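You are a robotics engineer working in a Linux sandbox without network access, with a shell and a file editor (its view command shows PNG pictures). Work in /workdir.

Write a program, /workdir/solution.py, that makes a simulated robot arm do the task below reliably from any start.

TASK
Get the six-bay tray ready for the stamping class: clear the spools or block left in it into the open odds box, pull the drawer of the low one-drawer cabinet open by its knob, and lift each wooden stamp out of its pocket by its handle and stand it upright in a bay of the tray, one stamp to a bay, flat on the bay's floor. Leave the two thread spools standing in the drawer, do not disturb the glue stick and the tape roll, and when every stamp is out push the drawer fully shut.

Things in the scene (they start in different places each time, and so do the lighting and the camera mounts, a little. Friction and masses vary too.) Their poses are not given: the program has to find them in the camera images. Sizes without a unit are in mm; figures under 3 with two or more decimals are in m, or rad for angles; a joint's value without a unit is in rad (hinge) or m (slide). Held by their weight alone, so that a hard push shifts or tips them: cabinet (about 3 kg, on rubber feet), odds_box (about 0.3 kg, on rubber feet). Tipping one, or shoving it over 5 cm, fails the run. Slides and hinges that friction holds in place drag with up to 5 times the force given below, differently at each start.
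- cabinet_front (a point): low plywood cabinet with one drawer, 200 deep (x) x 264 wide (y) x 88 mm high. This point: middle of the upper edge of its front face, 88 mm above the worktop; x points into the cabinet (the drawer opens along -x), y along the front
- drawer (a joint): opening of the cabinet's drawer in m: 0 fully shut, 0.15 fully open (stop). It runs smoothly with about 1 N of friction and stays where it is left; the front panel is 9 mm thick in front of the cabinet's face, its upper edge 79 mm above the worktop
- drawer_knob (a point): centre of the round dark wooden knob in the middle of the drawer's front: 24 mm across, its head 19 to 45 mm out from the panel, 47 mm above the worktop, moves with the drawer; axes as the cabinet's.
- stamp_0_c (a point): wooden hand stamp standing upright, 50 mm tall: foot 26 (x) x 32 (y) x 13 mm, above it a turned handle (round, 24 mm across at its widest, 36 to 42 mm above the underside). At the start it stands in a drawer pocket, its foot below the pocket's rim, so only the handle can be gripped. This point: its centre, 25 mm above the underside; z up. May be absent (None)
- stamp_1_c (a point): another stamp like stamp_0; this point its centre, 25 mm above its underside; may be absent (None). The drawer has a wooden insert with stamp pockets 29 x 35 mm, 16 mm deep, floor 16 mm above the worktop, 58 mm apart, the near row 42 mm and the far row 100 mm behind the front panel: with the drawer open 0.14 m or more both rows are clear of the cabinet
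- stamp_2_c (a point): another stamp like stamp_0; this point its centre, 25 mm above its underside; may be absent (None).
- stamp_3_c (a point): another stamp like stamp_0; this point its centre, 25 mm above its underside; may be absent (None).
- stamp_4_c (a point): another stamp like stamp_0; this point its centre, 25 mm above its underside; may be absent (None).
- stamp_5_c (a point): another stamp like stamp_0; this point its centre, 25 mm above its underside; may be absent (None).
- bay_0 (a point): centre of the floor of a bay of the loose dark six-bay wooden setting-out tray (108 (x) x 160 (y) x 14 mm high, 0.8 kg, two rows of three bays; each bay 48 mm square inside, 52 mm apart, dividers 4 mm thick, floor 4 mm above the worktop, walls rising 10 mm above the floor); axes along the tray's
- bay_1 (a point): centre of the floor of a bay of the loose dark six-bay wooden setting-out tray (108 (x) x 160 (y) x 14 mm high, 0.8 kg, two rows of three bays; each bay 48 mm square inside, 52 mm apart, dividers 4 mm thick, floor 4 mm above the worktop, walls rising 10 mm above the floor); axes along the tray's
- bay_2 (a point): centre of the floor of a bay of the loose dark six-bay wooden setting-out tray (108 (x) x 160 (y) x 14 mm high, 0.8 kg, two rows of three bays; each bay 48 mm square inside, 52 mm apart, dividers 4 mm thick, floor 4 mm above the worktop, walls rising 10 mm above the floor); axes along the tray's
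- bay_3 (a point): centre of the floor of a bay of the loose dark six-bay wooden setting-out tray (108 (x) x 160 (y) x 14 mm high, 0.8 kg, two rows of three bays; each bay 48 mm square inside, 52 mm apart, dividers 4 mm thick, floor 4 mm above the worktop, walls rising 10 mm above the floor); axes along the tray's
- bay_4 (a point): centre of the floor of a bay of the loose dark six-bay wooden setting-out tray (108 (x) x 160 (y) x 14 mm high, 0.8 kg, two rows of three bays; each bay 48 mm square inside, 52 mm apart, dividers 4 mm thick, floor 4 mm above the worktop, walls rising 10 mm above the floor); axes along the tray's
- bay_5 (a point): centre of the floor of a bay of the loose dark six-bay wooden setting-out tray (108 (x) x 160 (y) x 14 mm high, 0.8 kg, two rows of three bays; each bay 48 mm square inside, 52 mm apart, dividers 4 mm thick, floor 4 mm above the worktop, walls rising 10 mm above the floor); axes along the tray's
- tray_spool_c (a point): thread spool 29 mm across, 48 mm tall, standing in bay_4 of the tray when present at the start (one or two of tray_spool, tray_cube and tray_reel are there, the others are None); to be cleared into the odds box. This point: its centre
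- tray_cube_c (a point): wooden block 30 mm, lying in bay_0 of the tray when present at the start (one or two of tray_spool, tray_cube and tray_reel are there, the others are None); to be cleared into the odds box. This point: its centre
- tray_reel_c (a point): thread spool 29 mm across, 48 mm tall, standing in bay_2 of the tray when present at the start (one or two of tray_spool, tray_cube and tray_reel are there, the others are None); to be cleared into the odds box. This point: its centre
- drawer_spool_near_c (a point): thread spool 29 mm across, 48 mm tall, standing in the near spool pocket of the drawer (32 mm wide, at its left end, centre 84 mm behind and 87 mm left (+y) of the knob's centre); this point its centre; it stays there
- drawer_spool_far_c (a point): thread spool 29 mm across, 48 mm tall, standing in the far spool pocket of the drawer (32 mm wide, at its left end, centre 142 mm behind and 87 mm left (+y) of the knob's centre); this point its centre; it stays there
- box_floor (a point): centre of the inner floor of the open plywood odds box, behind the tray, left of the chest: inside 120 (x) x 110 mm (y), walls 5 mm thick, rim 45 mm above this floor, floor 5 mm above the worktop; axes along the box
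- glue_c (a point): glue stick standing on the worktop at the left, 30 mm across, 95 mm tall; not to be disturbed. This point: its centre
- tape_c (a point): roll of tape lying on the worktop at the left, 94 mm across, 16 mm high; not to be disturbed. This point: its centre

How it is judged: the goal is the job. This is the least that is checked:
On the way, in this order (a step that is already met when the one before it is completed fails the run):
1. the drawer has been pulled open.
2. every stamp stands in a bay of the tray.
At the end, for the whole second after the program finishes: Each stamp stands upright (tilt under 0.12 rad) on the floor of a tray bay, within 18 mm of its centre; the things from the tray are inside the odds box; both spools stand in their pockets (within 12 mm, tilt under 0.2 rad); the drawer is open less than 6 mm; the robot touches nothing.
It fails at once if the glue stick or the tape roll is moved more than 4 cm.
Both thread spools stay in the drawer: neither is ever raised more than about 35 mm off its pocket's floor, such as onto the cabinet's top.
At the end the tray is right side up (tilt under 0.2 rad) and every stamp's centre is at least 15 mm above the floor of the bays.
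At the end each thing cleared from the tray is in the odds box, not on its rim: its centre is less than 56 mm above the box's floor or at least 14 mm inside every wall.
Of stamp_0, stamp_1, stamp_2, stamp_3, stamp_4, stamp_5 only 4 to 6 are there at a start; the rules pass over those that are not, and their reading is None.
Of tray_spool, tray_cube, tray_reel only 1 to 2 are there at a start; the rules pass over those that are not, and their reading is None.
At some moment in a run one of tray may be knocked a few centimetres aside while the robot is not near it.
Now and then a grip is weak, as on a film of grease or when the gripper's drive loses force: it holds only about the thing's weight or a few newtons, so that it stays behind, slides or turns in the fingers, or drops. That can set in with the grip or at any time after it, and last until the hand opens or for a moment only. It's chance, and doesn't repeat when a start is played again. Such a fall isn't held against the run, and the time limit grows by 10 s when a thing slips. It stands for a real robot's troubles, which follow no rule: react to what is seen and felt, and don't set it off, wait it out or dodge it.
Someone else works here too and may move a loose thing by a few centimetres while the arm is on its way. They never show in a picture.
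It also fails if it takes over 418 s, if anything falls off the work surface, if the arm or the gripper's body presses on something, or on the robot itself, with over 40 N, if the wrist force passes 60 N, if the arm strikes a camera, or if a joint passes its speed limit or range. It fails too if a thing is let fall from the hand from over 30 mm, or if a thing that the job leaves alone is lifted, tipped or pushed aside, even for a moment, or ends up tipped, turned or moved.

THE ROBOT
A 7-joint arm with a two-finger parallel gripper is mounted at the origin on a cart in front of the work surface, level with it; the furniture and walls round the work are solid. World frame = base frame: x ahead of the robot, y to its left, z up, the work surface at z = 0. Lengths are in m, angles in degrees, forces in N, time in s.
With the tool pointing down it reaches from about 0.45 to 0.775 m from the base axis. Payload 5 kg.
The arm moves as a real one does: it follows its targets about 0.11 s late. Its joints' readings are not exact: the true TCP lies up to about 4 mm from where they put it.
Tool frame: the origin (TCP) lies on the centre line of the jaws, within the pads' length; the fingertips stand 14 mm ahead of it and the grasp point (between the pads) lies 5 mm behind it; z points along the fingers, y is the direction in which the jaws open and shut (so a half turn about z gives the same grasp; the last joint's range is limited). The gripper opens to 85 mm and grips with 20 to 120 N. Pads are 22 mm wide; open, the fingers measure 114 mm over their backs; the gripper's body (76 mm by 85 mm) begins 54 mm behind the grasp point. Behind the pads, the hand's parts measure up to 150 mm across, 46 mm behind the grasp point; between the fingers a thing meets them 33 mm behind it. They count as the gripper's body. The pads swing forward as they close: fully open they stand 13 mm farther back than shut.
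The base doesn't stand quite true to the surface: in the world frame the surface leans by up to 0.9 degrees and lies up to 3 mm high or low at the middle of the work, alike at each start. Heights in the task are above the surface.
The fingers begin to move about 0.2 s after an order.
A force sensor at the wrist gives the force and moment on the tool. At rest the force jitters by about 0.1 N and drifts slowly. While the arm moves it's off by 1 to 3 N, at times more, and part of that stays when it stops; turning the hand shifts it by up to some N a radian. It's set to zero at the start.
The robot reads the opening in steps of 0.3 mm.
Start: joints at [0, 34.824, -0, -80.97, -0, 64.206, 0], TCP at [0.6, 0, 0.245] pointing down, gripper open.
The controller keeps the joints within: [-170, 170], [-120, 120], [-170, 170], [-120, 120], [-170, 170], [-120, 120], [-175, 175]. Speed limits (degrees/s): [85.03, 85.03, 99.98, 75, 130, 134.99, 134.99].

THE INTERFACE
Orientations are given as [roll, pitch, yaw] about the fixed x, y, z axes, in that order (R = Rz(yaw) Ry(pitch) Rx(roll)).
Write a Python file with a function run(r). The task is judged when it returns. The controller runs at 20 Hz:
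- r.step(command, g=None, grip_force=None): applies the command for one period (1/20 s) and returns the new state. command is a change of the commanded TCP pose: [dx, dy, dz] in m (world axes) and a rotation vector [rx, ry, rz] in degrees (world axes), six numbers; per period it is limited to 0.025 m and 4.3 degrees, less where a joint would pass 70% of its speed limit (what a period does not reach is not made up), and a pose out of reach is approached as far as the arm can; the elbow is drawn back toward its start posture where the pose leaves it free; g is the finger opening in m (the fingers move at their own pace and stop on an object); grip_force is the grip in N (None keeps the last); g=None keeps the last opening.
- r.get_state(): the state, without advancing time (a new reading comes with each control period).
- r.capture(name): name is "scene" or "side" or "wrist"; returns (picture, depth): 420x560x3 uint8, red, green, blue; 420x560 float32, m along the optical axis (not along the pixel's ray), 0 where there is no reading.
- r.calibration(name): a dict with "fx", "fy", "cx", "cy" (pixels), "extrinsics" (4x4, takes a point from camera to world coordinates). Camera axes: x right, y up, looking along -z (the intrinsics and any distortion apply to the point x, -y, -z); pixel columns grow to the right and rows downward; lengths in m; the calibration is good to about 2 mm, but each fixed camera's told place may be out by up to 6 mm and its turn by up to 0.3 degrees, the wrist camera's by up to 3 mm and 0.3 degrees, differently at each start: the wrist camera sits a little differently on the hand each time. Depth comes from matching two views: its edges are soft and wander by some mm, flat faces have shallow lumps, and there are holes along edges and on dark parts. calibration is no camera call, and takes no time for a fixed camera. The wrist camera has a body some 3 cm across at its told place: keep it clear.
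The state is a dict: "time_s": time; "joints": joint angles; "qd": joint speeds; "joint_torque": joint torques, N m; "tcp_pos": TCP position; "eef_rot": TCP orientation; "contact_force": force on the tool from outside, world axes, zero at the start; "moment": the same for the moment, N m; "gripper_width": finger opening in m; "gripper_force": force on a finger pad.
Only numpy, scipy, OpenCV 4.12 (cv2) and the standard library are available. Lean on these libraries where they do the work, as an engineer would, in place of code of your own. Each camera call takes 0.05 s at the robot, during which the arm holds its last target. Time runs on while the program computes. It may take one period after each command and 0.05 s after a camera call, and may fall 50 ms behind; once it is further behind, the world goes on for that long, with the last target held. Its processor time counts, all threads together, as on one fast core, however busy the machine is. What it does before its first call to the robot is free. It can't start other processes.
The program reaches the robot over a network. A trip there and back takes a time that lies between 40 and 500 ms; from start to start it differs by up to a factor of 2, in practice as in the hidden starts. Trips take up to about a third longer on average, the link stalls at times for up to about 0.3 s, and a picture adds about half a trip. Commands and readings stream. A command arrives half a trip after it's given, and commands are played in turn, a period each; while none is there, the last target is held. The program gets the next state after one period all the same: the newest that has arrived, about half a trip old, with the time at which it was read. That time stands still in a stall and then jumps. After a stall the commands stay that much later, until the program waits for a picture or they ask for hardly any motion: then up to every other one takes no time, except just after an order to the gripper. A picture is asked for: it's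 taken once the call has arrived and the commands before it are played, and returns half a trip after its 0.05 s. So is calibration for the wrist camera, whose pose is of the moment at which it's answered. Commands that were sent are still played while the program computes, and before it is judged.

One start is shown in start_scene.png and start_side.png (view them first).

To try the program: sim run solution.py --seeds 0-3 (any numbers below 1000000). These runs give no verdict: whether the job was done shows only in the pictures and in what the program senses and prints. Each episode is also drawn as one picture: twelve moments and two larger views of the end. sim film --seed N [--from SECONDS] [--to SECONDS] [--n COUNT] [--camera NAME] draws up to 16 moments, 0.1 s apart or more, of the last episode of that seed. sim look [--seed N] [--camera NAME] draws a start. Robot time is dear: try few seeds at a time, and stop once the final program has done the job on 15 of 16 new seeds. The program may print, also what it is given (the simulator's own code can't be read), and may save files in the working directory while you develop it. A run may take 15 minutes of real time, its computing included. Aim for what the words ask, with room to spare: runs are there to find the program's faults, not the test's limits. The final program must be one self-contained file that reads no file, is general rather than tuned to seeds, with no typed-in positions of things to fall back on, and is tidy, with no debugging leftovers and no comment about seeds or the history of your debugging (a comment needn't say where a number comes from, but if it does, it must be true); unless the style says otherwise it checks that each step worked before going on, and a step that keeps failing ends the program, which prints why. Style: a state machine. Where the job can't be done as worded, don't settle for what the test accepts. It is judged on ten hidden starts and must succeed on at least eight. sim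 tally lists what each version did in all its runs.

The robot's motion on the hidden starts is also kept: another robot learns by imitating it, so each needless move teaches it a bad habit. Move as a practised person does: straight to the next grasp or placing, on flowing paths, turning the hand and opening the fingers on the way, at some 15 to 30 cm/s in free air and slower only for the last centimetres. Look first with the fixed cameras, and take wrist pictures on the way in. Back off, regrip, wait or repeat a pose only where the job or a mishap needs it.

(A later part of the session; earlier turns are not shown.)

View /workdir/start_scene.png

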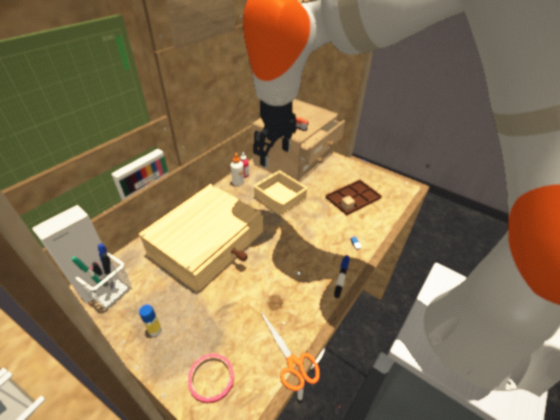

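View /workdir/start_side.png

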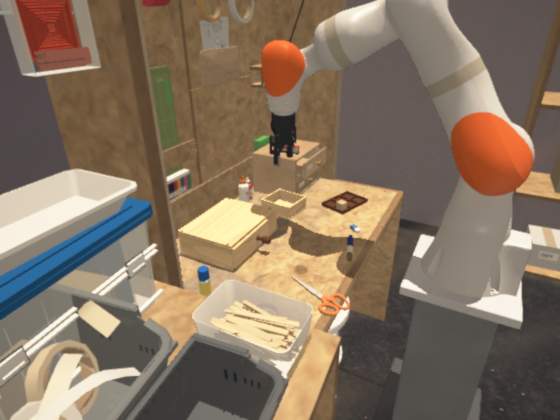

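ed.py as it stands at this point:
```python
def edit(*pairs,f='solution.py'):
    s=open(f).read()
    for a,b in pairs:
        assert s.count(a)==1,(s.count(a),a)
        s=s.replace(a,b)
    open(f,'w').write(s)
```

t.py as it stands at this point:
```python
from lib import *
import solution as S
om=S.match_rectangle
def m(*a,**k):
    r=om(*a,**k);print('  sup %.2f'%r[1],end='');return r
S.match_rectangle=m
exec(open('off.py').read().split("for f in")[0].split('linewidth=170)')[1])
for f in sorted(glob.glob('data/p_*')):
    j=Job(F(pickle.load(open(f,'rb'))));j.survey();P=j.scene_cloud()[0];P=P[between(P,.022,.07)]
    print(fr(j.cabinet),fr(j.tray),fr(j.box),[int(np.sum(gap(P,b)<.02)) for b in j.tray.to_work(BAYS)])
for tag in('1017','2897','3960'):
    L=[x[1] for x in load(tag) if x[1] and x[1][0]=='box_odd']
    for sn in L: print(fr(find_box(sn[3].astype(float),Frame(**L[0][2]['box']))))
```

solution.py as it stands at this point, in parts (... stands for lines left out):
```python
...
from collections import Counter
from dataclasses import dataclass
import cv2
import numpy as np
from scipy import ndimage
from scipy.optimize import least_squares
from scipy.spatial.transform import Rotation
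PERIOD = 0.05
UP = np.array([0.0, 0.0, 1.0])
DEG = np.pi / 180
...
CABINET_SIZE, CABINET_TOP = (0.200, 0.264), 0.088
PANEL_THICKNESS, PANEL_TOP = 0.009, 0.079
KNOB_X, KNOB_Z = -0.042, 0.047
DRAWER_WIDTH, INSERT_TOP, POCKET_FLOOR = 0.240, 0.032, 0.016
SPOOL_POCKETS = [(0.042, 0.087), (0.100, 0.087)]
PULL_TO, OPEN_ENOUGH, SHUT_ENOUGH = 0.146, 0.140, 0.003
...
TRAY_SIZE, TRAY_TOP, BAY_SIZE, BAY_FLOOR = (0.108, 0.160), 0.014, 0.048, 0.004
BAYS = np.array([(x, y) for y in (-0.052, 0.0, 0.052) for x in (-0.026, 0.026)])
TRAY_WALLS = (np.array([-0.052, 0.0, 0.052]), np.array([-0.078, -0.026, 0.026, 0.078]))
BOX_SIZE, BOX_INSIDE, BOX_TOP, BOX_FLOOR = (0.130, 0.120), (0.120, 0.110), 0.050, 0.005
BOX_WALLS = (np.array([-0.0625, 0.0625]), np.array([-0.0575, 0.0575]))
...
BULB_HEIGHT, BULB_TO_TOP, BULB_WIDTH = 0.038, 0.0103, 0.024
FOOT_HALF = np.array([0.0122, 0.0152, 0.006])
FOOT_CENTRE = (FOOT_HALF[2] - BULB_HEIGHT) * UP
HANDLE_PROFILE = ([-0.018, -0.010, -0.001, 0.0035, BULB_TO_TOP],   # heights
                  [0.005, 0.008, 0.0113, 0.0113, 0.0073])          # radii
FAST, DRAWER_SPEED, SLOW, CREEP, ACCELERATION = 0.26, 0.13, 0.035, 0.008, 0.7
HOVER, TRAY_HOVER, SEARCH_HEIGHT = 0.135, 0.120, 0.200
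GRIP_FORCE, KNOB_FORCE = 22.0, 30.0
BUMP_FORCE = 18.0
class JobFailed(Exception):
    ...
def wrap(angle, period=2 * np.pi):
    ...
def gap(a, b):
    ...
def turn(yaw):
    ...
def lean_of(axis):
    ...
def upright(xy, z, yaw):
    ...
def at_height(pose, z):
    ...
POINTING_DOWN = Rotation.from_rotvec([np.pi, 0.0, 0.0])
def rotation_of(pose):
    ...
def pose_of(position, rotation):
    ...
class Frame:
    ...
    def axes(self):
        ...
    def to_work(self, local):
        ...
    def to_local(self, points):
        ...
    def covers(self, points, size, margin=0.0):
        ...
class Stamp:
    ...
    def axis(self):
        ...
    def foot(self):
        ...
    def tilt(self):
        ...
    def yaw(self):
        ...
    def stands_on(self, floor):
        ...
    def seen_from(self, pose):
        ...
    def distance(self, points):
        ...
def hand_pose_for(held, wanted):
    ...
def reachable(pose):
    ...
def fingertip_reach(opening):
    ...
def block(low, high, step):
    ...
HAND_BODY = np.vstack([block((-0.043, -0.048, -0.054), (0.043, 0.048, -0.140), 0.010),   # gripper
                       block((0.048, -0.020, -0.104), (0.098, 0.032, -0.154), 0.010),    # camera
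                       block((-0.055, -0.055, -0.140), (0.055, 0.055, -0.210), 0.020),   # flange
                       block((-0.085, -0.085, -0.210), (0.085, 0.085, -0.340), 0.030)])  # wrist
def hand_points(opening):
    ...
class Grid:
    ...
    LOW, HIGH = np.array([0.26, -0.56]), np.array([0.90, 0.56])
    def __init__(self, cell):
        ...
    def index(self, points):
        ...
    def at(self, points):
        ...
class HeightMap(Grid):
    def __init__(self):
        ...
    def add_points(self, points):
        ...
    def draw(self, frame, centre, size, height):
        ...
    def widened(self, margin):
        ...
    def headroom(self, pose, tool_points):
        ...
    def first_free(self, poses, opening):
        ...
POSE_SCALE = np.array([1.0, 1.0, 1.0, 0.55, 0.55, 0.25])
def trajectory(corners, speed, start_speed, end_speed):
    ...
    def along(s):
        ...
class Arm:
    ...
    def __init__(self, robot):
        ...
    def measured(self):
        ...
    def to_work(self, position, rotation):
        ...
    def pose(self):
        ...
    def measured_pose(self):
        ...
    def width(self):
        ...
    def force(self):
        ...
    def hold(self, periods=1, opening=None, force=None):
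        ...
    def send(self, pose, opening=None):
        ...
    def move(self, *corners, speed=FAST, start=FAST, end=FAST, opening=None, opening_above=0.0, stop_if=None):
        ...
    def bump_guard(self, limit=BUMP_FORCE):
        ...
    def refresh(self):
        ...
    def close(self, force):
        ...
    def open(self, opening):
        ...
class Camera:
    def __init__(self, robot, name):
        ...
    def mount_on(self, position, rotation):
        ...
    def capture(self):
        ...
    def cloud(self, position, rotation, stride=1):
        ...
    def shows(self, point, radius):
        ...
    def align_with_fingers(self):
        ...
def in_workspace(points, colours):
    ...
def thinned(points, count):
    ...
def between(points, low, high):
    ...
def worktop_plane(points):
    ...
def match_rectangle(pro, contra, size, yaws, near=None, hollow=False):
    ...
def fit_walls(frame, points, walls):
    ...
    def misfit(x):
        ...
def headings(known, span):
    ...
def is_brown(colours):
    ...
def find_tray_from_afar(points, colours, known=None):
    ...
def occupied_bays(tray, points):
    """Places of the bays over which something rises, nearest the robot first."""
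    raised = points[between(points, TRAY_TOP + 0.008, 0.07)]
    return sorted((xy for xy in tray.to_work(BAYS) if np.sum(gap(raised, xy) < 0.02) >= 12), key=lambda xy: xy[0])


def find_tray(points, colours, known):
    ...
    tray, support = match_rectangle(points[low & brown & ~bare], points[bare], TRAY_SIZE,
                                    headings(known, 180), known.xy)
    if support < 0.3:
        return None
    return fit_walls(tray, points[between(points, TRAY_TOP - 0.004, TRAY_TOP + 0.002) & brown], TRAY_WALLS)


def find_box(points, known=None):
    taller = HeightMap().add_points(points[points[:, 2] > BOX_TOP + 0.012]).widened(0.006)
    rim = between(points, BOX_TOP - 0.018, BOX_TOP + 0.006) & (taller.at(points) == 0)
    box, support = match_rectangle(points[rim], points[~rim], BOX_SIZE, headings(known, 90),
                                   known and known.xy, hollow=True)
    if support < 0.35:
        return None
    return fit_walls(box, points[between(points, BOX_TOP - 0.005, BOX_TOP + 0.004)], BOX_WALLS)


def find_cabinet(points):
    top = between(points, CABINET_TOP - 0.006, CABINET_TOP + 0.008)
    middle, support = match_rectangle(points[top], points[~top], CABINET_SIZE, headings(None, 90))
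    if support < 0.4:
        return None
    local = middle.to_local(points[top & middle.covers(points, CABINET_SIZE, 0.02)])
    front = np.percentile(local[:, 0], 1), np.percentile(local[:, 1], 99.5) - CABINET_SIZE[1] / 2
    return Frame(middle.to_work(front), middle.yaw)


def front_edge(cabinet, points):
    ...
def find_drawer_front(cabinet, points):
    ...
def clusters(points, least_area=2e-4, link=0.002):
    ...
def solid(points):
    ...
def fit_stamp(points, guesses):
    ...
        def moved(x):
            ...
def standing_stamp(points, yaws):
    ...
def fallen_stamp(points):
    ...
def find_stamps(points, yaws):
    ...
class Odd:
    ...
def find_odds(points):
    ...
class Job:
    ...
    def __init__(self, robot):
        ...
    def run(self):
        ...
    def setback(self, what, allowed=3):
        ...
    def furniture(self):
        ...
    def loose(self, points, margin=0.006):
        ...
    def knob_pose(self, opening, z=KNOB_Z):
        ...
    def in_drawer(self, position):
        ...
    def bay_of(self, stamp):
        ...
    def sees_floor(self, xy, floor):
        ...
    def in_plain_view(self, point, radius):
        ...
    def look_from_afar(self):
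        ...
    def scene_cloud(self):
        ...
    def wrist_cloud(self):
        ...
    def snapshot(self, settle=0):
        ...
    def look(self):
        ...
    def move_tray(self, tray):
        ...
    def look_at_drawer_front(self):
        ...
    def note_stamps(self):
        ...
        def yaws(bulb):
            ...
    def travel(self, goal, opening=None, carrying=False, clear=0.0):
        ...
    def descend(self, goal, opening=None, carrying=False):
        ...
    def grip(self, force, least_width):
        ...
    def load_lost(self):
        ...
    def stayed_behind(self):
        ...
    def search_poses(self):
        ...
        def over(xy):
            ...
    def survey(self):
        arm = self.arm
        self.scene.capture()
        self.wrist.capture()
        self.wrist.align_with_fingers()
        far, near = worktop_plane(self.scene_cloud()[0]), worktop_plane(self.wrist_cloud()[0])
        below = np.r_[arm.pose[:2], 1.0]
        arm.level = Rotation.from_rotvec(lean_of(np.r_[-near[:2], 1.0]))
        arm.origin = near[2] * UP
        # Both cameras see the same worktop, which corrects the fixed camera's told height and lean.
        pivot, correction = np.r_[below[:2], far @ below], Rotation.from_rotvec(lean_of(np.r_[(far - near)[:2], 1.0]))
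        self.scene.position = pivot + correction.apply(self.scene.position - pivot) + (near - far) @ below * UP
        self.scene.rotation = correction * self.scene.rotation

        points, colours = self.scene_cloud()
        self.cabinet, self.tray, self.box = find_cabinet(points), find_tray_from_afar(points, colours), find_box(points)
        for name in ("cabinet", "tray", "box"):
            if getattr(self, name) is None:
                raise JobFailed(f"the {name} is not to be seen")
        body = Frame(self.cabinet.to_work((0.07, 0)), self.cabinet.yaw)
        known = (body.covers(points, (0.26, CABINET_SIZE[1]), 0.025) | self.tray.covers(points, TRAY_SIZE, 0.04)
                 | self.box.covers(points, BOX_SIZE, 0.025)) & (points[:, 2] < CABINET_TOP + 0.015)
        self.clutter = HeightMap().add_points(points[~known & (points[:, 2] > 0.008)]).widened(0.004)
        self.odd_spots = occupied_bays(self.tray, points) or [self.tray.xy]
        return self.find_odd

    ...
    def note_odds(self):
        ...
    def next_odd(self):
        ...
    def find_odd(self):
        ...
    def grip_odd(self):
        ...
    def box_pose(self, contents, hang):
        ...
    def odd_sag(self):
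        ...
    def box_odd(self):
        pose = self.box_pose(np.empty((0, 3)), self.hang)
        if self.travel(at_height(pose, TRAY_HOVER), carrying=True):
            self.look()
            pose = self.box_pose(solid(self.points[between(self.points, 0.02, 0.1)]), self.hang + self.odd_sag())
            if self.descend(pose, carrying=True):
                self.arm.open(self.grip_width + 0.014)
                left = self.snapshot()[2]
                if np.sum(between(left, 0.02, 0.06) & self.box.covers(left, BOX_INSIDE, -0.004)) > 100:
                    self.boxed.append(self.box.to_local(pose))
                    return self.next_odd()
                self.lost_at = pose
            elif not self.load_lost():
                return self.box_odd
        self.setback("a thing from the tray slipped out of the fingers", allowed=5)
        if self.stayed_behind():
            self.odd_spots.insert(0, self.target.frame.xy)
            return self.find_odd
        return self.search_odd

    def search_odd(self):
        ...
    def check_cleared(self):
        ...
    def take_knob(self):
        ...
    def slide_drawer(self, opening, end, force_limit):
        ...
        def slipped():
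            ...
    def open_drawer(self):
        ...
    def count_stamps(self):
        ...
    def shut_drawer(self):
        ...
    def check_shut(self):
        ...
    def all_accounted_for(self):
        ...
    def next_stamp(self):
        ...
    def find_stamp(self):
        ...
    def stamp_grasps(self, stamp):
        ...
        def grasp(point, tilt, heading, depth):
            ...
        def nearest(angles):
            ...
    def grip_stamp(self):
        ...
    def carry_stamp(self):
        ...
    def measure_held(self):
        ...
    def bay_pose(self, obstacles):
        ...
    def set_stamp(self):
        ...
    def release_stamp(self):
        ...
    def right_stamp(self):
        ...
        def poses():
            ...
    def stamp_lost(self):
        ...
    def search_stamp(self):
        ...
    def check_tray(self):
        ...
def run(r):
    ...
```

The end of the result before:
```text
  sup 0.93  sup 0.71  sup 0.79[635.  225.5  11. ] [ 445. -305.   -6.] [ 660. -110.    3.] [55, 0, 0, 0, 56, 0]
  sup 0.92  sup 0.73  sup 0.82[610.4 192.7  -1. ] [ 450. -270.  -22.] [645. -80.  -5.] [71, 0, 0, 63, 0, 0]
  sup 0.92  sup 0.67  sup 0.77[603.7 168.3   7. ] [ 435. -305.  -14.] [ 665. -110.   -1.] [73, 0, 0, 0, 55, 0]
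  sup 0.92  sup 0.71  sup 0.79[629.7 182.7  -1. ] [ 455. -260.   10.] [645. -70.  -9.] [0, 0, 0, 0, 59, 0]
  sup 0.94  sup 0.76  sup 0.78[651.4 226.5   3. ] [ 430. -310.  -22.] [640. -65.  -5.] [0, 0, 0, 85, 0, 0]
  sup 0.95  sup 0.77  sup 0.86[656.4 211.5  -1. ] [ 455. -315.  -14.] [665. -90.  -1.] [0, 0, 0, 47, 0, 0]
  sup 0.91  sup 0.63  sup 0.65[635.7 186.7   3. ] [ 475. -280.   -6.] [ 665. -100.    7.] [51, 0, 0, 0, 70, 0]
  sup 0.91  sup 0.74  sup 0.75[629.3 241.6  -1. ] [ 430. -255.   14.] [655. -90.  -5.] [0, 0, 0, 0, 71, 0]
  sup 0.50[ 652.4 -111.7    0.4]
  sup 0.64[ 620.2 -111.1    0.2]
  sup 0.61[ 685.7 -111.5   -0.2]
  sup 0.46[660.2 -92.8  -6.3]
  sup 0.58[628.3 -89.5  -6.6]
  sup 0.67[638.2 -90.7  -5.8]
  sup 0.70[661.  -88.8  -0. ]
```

```bash
cd /workdir; python3 - <<'E'
from ed import edit
s=open('solution.py').read()
a=s.index("def find_box(");b=s.index("def find_cabinet(")
s=s[:a]+'''def find_box_from_afar(points):
    """The box's rough frame, by its rim, or None."""
    taller = HeightMap().add_points(points[points[:, 2] > BOX_TOP + 0.012]).widened(0.006)
    rim = between(points, BOX_TOP - 0.018, BOX_TOP + 0.006) & (taller.at(points) == 0)
    box, support = match_rectangle(points[rim], points[~rim], BOX_SIZE, headings(None, 90), hollow=True)
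    return box if support > 0.35 else None


def find_box(points, known):
    """The box's frame in a wrist picture, or None."""
    raised, bare = between(points, 0.6 * BOX_FLOOR, BOX_TOP + 0.006), points[:, 2] < 0.4 * BOX_FLOOR
    box, support = match_rectangle(points[raised], points[bare], BOX_SIZE, headings(known, 90), known.xy)
    if support < 0.3:
        return None
    return fit_walls(box, points[between(points, BOX_TOP - 0.005, BOX_TOP + 0.001)], BOX_WALLS)


'''+s[b:]
open('solution.py','w').write(s)
edit(("        self.cabinet, self.tray, self.box = find_cabinet(points), find_tray_from_afar(points, colours), find_box(points)\n","        self.cabinet, self.box = find_cabinet(points), find_box_from_afar(points)\n        self.tray = find_tray_from_afar(points, colours)\n"),
("""        if self.travel(at_height(pose, TRAY_HOVER), carrying=True):
            self.look()
            pose = self.box""","""        # From over the box's near half the held thing hides least of it.
        if self.travel(upright(self.box.to_work((-0.02, 0)), TRAY_HOVER, pose[5]), carrying=True):
            self.look()
            pose = self.box"""),
("0.02) >= 12)","0.02) >= 15)"))
E
python3 t.py | tail -7;  cat solution.py harness.py > dev.py; time sim run dev.py --seeds 3,5,6,7 | cut -c1-150
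```

```text
  sup 0.49[ 652.4 -111.7    0.4]
  sup 0.88[ 651.1 -111.5    0.9]
  sup 0.92[ 634.8 -111.5    1. ]
  sup 0.70[660.2 -92.9  -6.3]
  sup 0.90[659.7 -93.2  -5.9]
  sup 0.99[638.1 -90.9  -5.8]
  sup 0.89[661.  -88.7   0.2]
seed 3: ran (5.37 s, 0.43 s of it while the program computed)
  peaks (forces smoothed over 0.04 s; joint_speed as a share of its limit): {'wrist_N': 1.48, 'joint_speed': 0.31}; upsets: ['odds_box was moved 25 mm
  printed:
    TAG 8604
    0.0 survey F0 w85.5 [599, 3, 246, -1, 0, 0] 
    Traceback (most recent call last):
      File "/workdir/dev.py", line 1435, in run
        if n=='find_odd' and job.target: x='%s %.0f %s spots %d unseen %s'%(job.target.size*1000,job.target.top*1000,job.target.is_round,len(job.odd_s
                                                                                                                                                      
    AttributeError: 'Job' object has no attribute 'unseen_bays'
seed 5: ran (4.63 s, 0.24 s of it while the program computed)
  peaks (forces smoothed over 0.04 s; joint_speed as a share of its limit): {'wrist_N': 3.37, 'joint_speed': 0.27}
  printed:
    TAG 8279
    0.0 survey F0 w85.5 [599, 2, 245, -1, 0, 0] 
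    Traceback (most recent call last):
      File "/workdir/dev.py", line 1435, in run
        if n=='find_odd' and job.target: x='%s %.0f %s spots %d unseen %s'%(job.target.size*1000,job.target.top*1000,job.target.is_round,len(job.odd_s
                                                                                                                                                      
    AttributeError: 'Job' object has no attribute 'unseen_bays'
seed 6: ran (4.93 s, 0.19 s of it while the program computed)
  peaks (forces smoothed over 0.04 s; joint_speed as a share of its limit): {'wrist_N': 1.49, 'joint_speed': 0.3}
  printed:
    TAG 7504
    0.0 survey F0 w85.5 [599, 3, 246, -1, 0, 0] 
    Traceback (most recent call last):
      File "/workdir/dev.py", line 1435, in run
        if n=='find_odd' and job.target: x='%s %.0f %s spots %d unseen %s'%(job.target.size*1000,job.target.top*1000,job.target.is_round,len(job.odd_s
                                                                                                                                                      
    AttributeError: 'Job' object has no attribute 'unseen_bays'
seed 7: ran (4.77 s, 0.33 s of it while the program computed)
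  peaks (forces smoothed over 0.04 s; joint_speed as a share of its limit): {'wrist_N': 1.45, 'joint_speed': 0.44}
  printed:
    TAG 9766
    0.0 survey F0 w85.5 [599, 2, 245, 0, 0, 0] 
    Traceback (most recent call last):
      File "/workdir/dev.py", line 1435, in run
        if n=='find_odd' and job.target: x='%s %.0f %s spots %d unseen %s'%(job.target.size*1000,job.target.top*1000,job.target.is_round,len(job.odd_s
                                                                                                                                                      
    AttributeError: 'Job' object has no attribute 'unseen_bays'
seed 3 drawn, picture: /workdir/pics/film_22_3.png
seed 5 drawn, picture: /workdir/pics/film_22_5.png
seed 6 drawn, picture: /workdir/pics/film_22_6.png
seed 7 drawn, picture: /workdir/pics/film_22_7.png
4 run

real	1m18.741s
user	0m0.060s
sys	0m0.021s
```

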